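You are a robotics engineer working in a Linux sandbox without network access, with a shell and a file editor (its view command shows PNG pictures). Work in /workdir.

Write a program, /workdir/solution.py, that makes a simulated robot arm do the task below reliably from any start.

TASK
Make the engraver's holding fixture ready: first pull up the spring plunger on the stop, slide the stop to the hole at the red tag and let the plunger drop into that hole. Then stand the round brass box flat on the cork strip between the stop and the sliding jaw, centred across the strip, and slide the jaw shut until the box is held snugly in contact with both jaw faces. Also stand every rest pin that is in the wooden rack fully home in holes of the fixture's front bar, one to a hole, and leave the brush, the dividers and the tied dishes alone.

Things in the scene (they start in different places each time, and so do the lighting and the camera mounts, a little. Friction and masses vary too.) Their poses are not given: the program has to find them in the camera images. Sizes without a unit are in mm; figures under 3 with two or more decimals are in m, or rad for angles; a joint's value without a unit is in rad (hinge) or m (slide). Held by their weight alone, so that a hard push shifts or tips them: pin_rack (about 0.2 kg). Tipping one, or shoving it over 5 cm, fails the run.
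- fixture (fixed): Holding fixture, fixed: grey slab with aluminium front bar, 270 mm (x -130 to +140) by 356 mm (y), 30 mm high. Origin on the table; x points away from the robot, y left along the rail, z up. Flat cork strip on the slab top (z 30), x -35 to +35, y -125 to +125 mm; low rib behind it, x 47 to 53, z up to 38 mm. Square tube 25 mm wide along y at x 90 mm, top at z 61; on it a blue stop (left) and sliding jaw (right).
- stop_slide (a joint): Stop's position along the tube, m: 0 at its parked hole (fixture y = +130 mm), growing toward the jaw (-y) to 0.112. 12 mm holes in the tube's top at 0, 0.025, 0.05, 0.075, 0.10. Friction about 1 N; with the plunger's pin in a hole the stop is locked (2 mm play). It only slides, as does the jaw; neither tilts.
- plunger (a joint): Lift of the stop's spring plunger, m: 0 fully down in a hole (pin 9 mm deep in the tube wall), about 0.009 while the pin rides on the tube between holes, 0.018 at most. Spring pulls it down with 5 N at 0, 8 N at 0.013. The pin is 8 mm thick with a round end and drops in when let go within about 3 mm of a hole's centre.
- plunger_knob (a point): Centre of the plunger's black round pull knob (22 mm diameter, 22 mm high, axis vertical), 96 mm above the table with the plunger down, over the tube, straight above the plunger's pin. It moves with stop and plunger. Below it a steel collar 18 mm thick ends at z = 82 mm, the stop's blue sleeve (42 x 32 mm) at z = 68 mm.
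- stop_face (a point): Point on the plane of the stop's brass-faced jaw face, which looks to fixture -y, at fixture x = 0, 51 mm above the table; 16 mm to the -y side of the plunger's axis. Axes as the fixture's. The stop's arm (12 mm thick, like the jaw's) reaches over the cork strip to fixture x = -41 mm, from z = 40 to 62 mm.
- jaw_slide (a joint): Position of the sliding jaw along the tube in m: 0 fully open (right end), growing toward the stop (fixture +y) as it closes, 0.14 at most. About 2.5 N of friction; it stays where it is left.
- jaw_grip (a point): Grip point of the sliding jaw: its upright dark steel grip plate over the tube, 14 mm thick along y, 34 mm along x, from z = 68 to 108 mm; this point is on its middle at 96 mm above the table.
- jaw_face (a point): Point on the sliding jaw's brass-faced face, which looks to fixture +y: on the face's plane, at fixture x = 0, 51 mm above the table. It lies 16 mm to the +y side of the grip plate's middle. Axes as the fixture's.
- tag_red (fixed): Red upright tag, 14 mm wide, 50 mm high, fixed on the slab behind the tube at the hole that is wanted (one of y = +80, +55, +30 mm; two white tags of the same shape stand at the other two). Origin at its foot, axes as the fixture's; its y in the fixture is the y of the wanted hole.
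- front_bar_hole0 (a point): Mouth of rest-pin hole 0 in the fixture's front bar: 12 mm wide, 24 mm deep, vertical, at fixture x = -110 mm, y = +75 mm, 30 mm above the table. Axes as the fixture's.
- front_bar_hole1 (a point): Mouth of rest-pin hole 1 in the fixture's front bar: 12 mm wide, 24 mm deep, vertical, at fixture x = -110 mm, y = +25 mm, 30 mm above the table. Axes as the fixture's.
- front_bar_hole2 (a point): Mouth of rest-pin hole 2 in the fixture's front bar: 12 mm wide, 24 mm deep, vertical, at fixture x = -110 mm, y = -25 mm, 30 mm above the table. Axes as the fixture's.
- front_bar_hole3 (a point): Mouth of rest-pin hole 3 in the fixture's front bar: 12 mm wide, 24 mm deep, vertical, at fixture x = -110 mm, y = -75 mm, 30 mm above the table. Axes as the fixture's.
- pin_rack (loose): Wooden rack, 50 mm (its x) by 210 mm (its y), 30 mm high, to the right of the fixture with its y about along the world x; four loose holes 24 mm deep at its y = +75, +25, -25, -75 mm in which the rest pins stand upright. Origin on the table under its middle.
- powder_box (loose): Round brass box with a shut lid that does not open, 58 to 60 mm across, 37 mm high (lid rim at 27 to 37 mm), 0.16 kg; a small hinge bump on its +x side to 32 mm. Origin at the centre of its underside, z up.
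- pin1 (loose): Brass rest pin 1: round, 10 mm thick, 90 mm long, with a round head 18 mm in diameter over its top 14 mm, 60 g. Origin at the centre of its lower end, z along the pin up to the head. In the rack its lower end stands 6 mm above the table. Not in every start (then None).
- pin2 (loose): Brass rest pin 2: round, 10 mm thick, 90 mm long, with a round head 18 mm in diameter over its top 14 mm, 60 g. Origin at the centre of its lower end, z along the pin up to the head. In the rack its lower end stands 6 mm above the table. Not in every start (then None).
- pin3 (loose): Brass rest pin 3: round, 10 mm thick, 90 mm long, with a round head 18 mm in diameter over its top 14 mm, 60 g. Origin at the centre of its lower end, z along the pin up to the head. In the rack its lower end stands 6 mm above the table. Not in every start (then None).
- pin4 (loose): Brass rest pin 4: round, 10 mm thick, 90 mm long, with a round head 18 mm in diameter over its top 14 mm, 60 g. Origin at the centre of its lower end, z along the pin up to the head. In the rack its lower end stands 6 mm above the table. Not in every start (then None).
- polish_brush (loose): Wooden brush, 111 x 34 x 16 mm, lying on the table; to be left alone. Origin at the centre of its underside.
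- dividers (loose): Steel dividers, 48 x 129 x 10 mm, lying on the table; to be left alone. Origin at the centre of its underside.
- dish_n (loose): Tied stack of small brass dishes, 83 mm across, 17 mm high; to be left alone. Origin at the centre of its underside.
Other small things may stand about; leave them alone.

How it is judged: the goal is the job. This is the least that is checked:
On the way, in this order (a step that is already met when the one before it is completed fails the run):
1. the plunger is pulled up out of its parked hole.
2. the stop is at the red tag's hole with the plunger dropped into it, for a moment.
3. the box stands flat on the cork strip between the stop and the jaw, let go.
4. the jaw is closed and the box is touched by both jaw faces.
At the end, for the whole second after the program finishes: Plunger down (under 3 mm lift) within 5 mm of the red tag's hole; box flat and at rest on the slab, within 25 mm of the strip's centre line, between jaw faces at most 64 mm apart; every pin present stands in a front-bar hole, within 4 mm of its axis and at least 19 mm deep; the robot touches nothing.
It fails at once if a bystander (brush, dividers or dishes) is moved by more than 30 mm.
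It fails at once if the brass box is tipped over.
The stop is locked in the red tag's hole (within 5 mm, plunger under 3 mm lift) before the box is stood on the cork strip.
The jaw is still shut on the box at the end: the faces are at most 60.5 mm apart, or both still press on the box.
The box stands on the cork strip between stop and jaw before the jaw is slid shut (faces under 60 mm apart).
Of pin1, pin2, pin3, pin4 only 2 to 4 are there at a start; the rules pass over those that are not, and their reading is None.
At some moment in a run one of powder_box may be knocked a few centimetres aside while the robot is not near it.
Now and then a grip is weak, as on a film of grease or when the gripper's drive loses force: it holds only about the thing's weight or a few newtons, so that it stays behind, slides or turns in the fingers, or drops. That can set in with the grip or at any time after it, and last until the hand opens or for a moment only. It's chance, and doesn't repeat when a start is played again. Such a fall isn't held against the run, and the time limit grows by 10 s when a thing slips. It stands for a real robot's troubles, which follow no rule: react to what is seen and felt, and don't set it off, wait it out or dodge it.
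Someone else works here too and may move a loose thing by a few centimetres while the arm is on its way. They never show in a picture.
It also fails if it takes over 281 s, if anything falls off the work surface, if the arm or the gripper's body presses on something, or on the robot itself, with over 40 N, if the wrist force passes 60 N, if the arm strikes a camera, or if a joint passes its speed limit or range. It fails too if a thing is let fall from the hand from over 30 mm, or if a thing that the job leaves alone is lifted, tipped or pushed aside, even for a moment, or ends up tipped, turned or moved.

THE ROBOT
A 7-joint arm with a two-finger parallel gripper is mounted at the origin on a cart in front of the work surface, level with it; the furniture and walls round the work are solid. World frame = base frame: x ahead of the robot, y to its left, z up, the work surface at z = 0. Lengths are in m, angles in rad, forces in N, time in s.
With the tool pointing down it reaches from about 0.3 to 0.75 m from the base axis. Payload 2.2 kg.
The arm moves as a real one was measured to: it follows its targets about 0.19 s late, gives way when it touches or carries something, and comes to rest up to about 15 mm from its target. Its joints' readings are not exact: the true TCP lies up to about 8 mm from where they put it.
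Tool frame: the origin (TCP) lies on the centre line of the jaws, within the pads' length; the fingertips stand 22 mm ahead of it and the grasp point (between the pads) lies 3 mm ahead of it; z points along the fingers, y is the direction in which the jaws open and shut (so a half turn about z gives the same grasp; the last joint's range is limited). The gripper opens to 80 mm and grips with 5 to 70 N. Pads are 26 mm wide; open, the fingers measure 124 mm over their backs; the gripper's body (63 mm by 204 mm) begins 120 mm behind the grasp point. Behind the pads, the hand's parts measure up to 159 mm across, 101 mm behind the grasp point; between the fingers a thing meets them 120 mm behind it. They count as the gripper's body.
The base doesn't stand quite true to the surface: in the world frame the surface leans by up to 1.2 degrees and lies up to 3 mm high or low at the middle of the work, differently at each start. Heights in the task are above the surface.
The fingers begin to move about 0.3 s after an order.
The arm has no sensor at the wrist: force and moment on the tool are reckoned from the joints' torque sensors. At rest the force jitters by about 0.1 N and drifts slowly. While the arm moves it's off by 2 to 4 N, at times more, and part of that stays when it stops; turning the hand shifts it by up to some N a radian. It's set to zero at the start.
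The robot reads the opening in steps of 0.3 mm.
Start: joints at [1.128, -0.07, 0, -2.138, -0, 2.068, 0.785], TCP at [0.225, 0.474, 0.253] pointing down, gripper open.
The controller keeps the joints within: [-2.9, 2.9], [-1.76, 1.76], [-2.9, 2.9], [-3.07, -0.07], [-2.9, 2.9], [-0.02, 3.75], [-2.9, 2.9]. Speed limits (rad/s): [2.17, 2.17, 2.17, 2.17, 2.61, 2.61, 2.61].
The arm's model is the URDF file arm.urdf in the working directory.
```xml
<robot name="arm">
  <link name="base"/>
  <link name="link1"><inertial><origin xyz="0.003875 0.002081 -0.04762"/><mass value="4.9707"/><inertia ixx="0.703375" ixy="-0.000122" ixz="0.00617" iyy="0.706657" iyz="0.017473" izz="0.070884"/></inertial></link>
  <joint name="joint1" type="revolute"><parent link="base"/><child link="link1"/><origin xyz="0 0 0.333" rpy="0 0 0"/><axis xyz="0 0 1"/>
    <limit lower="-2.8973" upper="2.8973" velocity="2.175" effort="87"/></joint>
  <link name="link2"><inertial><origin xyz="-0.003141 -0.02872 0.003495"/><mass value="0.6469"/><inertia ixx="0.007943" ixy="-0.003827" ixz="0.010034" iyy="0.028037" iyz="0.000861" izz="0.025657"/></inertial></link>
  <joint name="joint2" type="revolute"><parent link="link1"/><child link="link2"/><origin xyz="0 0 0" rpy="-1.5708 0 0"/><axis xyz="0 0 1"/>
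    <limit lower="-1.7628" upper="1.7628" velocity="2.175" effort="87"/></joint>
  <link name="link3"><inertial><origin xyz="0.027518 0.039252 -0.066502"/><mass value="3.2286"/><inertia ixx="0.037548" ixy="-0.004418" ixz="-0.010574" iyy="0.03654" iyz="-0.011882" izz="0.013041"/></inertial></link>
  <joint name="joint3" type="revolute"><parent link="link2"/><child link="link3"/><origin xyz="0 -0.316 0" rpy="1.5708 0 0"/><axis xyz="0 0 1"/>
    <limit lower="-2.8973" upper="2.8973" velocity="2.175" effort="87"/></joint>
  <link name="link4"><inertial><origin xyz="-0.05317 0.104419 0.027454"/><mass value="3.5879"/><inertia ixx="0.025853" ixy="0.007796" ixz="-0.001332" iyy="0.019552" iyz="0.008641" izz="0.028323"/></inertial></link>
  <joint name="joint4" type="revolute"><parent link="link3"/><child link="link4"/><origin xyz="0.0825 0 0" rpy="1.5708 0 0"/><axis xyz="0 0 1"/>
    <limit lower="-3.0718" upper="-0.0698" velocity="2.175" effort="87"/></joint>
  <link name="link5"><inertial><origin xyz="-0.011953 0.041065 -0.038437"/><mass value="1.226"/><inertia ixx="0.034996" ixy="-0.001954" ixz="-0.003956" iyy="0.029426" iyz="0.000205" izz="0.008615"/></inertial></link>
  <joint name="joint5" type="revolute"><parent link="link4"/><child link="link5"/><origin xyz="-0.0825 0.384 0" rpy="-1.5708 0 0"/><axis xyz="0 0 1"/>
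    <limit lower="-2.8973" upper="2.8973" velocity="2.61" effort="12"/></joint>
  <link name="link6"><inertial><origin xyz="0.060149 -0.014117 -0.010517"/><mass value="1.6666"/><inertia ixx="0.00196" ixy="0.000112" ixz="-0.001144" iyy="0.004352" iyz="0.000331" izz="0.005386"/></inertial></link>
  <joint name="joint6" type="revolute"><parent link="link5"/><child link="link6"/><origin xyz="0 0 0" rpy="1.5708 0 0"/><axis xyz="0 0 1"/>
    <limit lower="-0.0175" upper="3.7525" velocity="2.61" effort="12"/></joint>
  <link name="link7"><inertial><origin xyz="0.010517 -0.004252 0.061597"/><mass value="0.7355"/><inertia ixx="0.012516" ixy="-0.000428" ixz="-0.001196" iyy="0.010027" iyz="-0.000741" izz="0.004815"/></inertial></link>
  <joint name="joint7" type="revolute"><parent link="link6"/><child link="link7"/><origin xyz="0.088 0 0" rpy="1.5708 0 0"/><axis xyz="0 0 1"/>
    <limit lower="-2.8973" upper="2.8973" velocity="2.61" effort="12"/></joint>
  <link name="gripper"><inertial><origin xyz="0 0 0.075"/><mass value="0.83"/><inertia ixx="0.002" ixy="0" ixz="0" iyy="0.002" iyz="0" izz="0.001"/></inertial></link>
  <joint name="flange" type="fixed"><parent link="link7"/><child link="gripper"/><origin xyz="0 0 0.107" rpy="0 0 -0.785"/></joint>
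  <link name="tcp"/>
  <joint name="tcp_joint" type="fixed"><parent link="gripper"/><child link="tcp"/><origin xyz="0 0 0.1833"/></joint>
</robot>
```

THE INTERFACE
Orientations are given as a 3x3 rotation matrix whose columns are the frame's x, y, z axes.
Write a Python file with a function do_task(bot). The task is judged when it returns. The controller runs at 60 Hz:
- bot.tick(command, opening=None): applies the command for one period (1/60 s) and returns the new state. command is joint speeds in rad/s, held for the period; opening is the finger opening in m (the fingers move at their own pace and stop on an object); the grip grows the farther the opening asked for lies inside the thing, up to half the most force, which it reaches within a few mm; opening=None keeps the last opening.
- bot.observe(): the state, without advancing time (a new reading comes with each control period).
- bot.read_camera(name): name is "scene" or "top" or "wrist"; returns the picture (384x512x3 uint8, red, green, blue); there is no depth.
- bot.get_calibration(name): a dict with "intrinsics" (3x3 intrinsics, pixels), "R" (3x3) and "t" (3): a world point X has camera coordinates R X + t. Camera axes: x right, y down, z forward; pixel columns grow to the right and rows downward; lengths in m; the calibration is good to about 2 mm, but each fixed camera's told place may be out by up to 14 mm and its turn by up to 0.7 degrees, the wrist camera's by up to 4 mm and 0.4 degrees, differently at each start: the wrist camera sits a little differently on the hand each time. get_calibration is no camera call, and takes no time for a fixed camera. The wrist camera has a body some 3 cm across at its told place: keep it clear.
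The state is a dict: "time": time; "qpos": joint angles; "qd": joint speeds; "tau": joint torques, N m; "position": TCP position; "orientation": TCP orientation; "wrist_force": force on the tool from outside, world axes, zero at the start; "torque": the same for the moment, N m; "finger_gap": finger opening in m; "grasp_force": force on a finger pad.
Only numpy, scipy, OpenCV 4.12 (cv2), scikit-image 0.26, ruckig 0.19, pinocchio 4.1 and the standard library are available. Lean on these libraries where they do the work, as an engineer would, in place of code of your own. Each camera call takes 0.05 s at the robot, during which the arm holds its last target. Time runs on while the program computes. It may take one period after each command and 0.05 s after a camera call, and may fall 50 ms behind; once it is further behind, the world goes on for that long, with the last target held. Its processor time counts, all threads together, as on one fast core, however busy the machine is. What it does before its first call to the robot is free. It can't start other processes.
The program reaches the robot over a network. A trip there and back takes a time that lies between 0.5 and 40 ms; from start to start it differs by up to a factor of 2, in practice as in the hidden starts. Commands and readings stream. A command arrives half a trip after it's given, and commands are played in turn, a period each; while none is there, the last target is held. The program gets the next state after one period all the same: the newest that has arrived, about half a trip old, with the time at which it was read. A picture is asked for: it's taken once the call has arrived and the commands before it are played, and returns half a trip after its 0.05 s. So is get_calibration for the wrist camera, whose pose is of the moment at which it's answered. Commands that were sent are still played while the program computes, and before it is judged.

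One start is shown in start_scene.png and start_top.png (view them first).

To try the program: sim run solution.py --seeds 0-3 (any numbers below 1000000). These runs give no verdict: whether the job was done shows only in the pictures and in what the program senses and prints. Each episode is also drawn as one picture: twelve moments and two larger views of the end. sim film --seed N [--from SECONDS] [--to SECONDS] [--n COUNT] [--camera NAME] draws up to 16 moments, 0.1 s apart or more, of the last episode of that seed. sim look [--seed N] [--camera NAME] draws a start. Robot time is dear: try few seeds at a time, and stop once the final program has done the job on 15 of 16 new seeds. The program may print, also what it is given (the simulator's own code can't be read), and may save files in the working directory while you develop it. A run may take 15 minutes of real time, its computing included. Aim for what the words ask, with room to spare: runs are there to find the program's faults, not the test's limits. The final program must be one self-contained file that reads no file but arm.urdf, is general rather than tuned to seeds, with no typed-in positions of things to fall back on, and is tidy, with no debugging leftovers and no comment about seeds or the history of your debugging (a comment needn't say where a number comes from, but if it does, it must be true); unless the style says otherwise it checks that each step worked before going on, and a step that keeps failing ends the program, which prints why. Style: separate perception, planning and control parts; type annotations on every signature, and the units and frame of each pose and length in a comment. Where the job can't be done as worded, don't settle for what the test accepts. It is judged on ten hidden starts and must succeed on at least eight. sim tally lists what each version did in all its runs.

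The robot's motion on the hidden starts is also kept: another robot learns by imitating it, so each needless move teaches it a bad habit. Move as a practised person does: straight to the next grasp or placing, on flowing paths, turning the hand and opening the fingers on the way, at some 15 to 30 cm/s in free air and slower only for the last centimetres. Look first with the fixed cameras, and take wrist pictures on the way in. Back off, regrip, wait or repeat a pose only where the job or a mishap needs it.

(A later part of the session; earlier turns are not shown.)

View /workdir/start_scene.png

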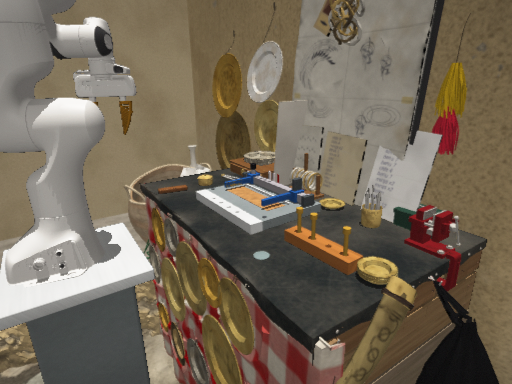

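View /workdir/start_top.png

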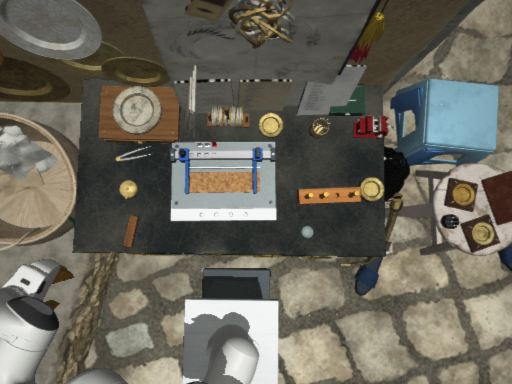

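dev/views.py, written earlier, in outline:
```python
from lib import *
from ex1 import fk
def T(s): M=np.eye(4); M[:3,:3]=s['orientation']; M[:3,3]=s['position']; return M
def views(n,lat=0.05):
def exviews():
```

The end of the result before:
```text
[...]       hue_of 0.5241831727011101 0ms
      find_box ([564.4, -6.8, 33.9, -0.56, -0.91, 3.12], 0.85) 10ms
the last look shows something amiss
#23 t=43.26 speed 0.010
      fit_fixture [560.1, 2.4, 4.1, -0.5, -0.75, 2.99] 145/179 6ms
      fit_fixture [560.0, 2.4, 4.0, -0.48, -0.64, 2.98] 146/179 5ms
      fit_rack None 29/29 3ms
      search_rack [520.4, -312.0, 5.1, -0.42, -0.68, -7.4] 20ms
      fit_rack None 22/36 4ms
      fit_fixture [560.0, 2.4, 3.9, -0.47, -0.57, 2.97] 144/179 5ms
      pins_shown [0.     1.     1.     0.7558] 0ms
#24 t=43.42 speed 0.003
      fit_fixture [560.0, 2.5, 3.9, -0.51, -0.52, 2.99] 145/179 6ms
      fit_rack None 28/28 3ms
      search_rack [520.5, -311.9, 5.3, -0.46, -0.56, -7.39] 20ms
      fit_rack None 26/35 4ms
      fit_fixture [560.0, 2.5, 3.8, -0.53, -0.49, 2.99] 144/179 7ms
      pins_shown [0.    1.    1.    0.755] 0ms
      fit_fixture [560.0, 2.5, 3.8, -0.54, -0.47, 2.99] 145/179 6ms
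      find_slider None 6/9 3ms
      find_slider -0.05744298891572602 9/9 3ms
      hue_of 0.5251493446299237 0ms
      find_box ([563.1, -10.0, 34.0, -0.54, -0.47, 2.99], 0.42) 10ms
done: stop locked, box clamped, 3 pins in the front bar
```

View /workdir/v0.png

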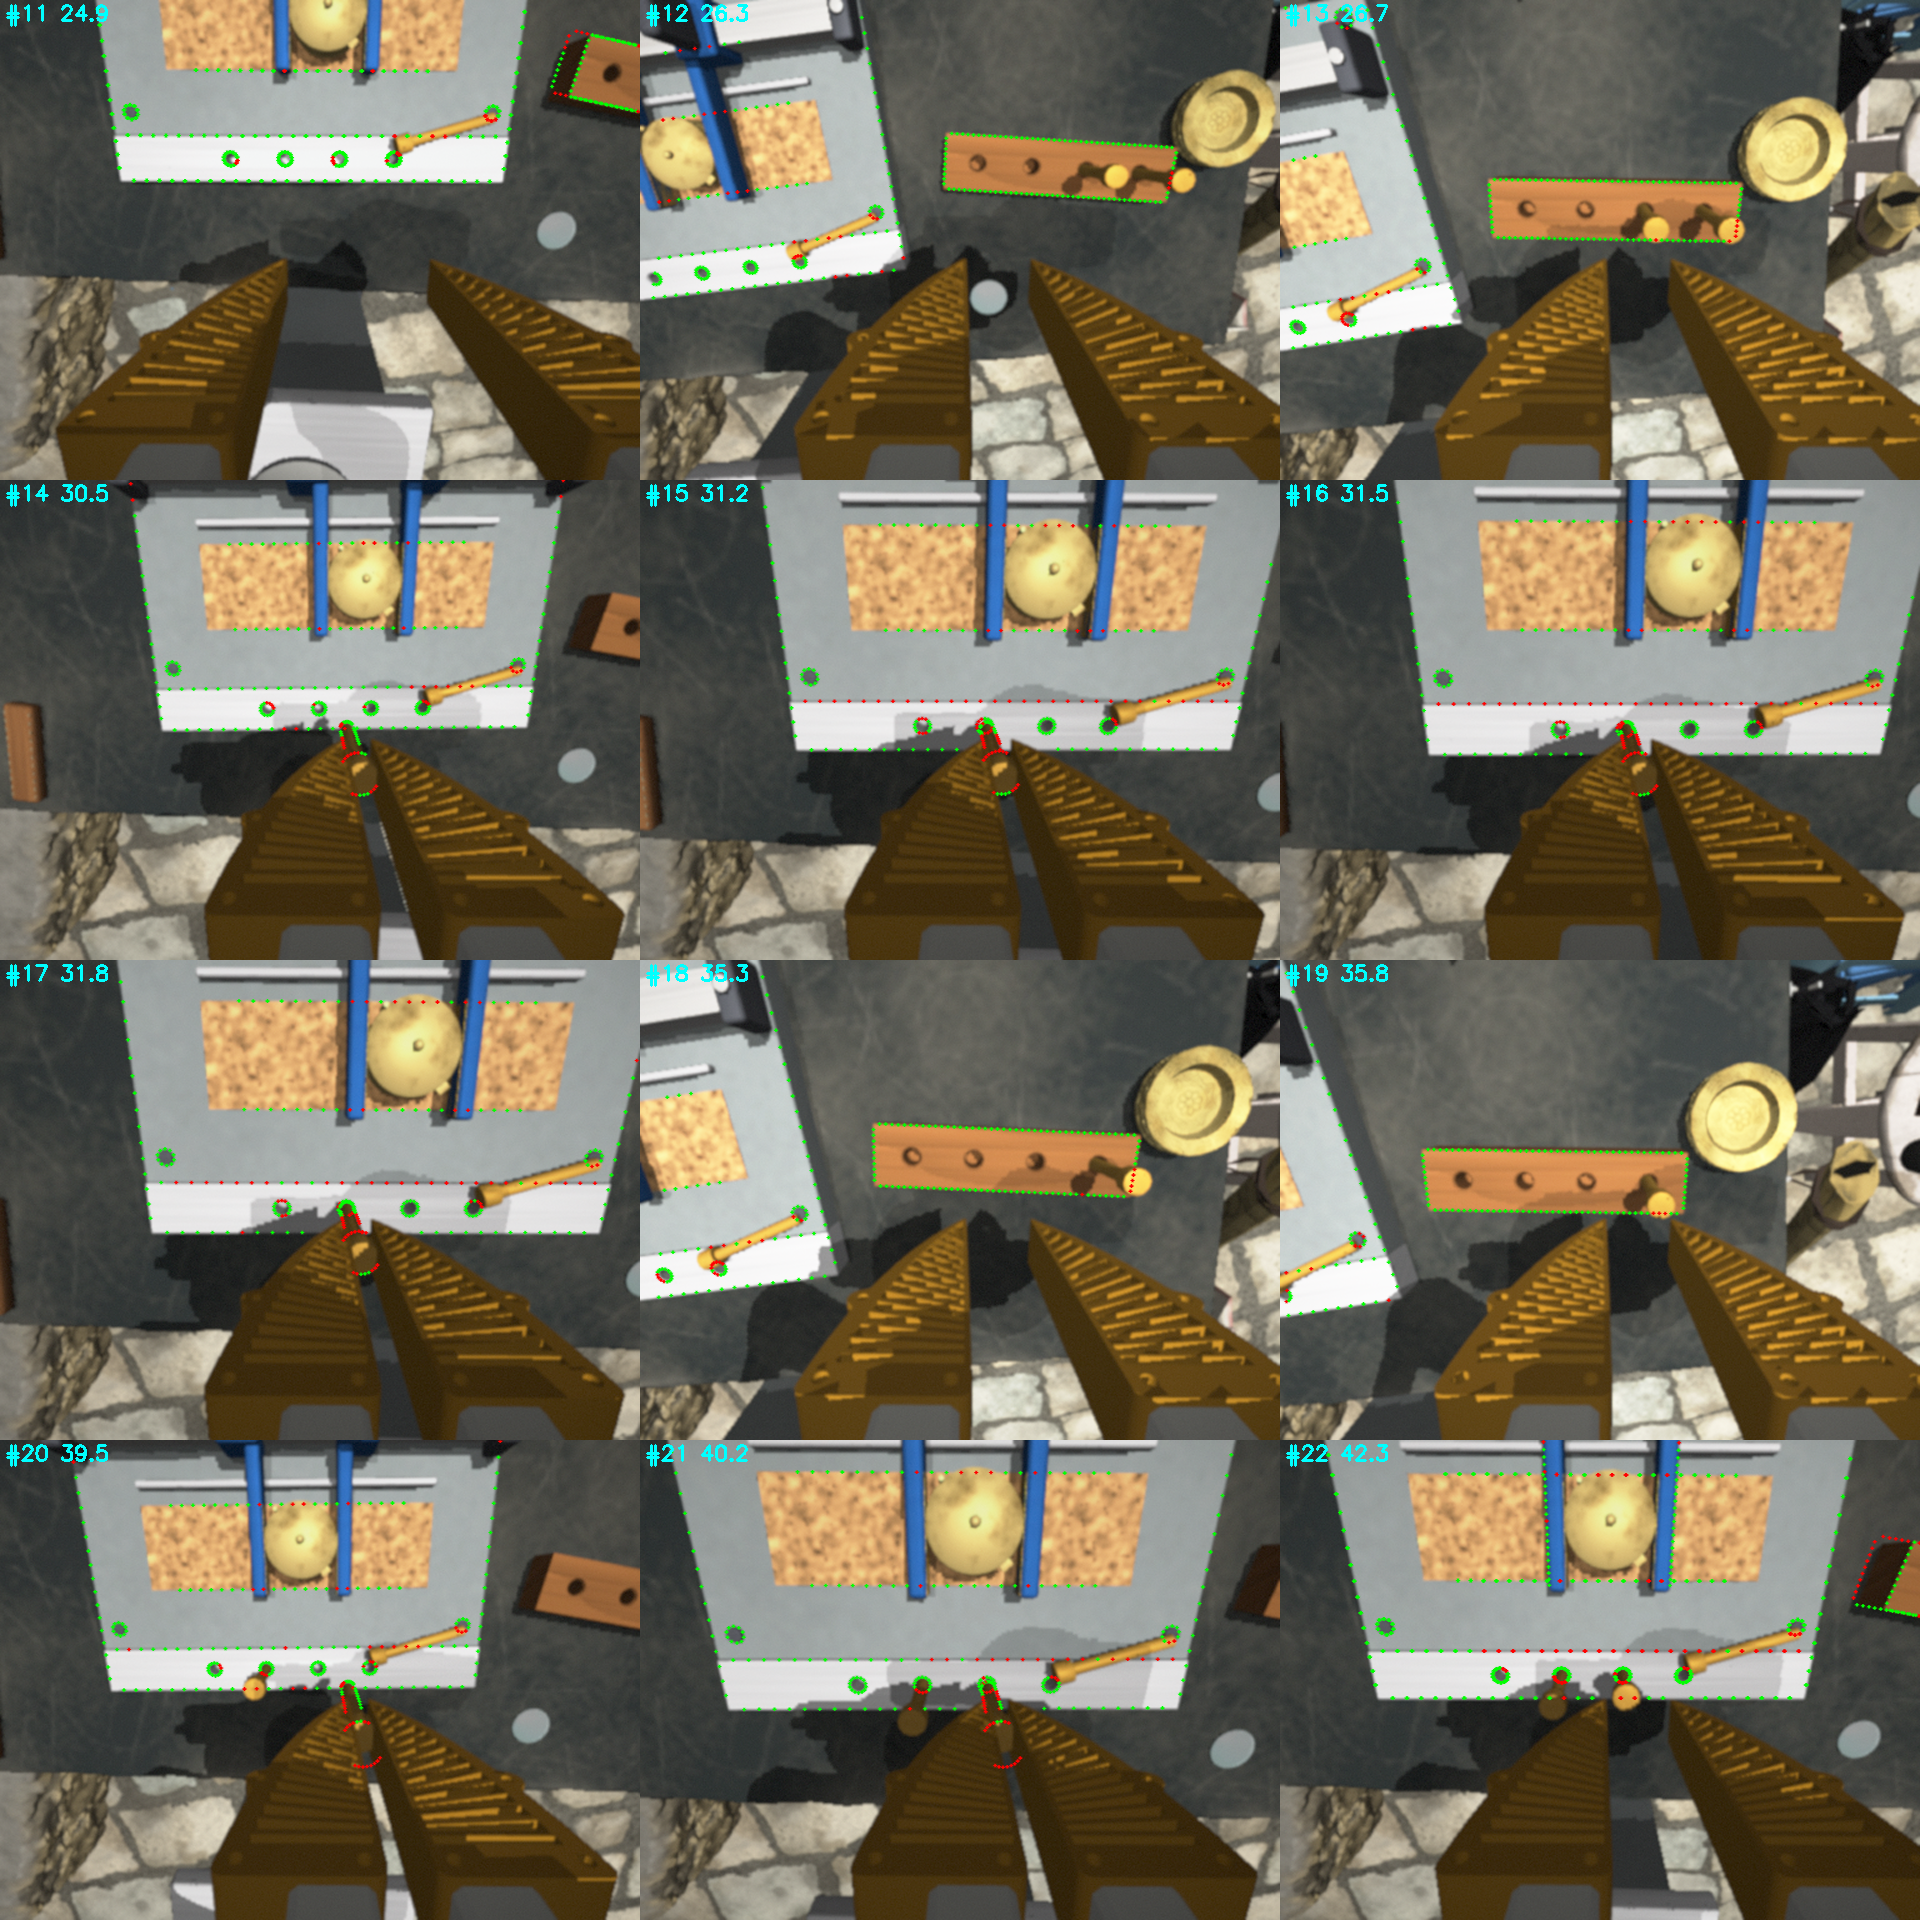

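```bash
cd /workdir && cat > dev/t7.py <<'E'
import sys; sys.path.insert(0,'dev')
from views import *
np.set_printoptions(precision=2,suppress=True,linewidth=200)
def parts(view,holder,x,bg):
    leans = 0.1 * np.array([(0, 0, 10), (1, 0, 10), (-1, 0, 10), (0, 1, 10), (0, -1, 10)])
    shafts = leans[:, None] * np.linspace(0.024, 0.086, 12)[:, None] + (x, 0, S.PIN_FOOT_Z)
    rgb, seen = view.sample(S.apply(holder, np.vstack([shafts + (0, y, 0) for y in S.HOLE_YS])))
    b=np.where(seen,S.is_brass(rgb,bg),np.nan).reshape(4,5,3,4).mean(3)
    k=np.nan_to_num(b,nan=1).min(2).argmax(1)
    return b[np.arange(4),k]
for n in sys.argv[1:]:
  V=views(n,.046); s=S.Scene(V[0]); print(n)
  for k,v in enumerate(V[1:],1):
    if not s.see_fixture(v): continue
    F=s.fixture; eye=S.local(F,v.eye)
    if k<9 or eye[0]>0.0 or abs(eye[1])>.16: continue
    print(k,S.pins_shown(v,F,S.BAR_HOLE_X,0.),*parts(v,F,S.BAR_HOLE_X,0.))
E
python dev/t7.py r22194935 r22764506 r22763095 r23364569 r23364631
```

```text
r22194935
12 [0.   0.   0.25 0.  ] [0. 0. 0.] [0. 0. 0.] [nan nan nan] [0. 0. 0.]
13 [0. 1. 0. 0.] [0. 0. 0.] [ 1. nan nan] [0. 0. 0.] [0. 0. 0.]
16 [ 0.  1.  0. nan] [0. 0. 0.] [1. 1. 1.] [0. 0. 0.] [nan nan nan]
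17 [0. 1. 1. 0.] [0. 0. 0.] [1. 1. 1.] [1. 1. 1.] [0. 0. 0.]
20 [0. 1. 1. 0.] [0. 0. 0.] [1. 1. 1.] [1. 1. 1.] [0. 0. 0.]
21 [0. 1. 1. 1.] [0. 0. 0.] [1. 1. 1.] [1. 1. 1.] [1. 1. 1.]
22 [0. 1. 1. 1.] [0. 0. 0.] [1. 1. 1.] [1. 1. 1.] [1. 1. 1.]
r22764506
15 [0. 0. 0. 0.] [0. 0. 0.] [ 0.  0. nan] [0. 0. 0.] [0. 0. 0.]
16 [1. 0. 0. 0.] [ 1. nan nan] [0. 0. 0.] [0. 0. 0.] [0. 0. 0.]
19 [1. 0. 0. 0.] [1. 1. 1.] [0. 0. 0.] [ 0.  0. nan] [0. 0. 0.]
20 [ 1. nan  0.  0.] [1. 1. 1.] [ 1. nan nan] [0. 0. 0.] [0. 0. 0.]
23 [1. 1. 0. 0.] [1. 1. 1.] [1. 1. 1.] [0. 0. 0.] [ 0.  0. nan]
24 [ 1.  1. nan  0.] [1. 1. 1.] [1. 1. 1.] [ 1. nan nan] [0. 0. 0.]
27 [1. 1. 1. 0.] [1. 1. 1.] [1. 1. 1.] [1. 1. 1.] [0. 0. 0.]
28 [ 1.  1.  1. nan] [1. 1. 1.] [1. 1. 1.] [1. 1. 1.] [ 1. nan nan]
29 [1. 1. 1. 1.] [1. 1. 1.] [1. 1. 1.] [1. 1. 1.] [1. 1. 1.]
r22763095
13 [0. 0. 0. 0.] [0. 0. 0.] [0. 0. 0.] [0. 0. 0.] [0. 0. 0.]
14 [0. 0. 0. 0.] [0. 0. 0.] [0. 0. 0.] [0. 0. 0.] [0. 0. 0.]
15 [nan nan nan  0.] [nan nan nan] [nan nan nan] [nan nan nan] [0. 0. 0.]
29 [ 0.  1.  0. nan] [0. 0. 0.] [1. 1. 1.] [0. 0. 0.] [nan nan nan]
30 [0. 1. 1. 0.] [0. 0. 0.] [1. 1. 1.] [1. 1. 1.] [0. 0. 0.]
33 [0. 1. 1. 0.] [0. 0. 0.] [1. 1. 1.] [1. 1. 1.] [0. 0. 0.]
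34 [0. 1. 1. 1.] [0. 0. 0.] [1. 1. 1.] [1. 1. 1.] [1. 1. 1.]
35 [0. 1. 1. 1.] [0. 0. 0.] [1. 1. 1.] [1. 1. 1.] [1. 1. 1.]
r23364569
12 [0.   0.   0.   0.72] [0. 0. 0.] [0. 0. 0.] [0. 0. 0.] [0.21 1.   1.  ]
15 [0. 0. 0. 0.] [0. 0. 0.] [0. 0. 0.] [0. 0. 0.] [0. 0. 0.]
16 [ 0. nan  0.  0.] [0. 0. 0.] [ 1. nan nan] [0. 0. 0.] [0. 0. 0.]
17 [ 0. nan  0.  0.] [0. 0. 0.] [ 1. nan  1.] [0. 0. 0.] [0. 0. 0.]
18 [0. 1. 0. 0.] [0. 0. 0.] [1. 1. 1.] [0. 0. 0.] [0. 0. 0.]
21 [0. 1. 0. 0.] [0. 0. 0.] [1. 1. 1.] [0. 0. 0.] [0. 0. 0.]
22 [ 0.  1. nan  0.] [0. 0. 0.] [1. 1. 1.] [ 1. nan nan] [0. 0. 0.]
23 [0. 1. 1. 0.] [0. 0. 0.] [1. 1. 1.] [1. 1. 1.] [0. 0. 0.]
24 [0.   1.   1.   0.75] [0. 0. 0.] [1. 1. 1.] [1. 1. 1.] [0.25 1.   1.  ]
25 [0.   1.   1.   0.75] [0. 0. 0.] [1. 1. 1.] [1. 1. 1.] [0.25 1.   1.  ]
r23364631
9 [ 0. nan nan nan] [0. 0. 0.] [nan nan nan] [nan nan nan] [nan nan nan]
15 [0. 0. 0. 0.] [0. 0. 0.] [ 0.  0. nan] [0. 0. 0.] [0. 0. 0.]
16 [nan  0.  0.  0.] [ 1. nan nan] [0. 0. 0.] [0. 0. 0.] [0. 0. 0.]
19 [1. 0. 0. 0.] [1. 1. 1.] [0. 0. 0.] [ 0. nan nan] [0. 0. 0.]
20 [ 1. nan  0.  0.] [1. 1. 1.] [ 1. nan nan] [0. 0. 0.] [0. 0. 0.]
23 [1. 1. 0. 0.] [1. 1. 1.] [1. 1. 1.] [0. 0. 0.] [ 0. nan nan]
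24 [ 1.  1. nan  0.] [1. 1. 1.] [1. 1. 1.] [ 1. nan nan] [0. 0. 0.]
27 [1. 1. 1. 0.] [1. 1. 1.] [1. 1. 1.] [1. 1. 1.] [ 0.  0. nan]
28 [1. 1. 1. 1.] [1. 1. 1.] [1. 1. 1.] [1. 1. 1.] [ 1. nan  1.]
29 [ 1.  1.  1. nan] [1. 1. 1.] [1. 1. 1.] [1. 1. 1.] [nan nan nan]
30 [1. 1. 1. 1.] [1. 1. 1.] [1. 1. 1.] [1. 1. 1.] [ 1. nan nan]
31 [1. 1. 1. 1.] [1. 1. 1.] [1. 1. 1.] [1. 1. 1.] [1. 1. 1.]
```

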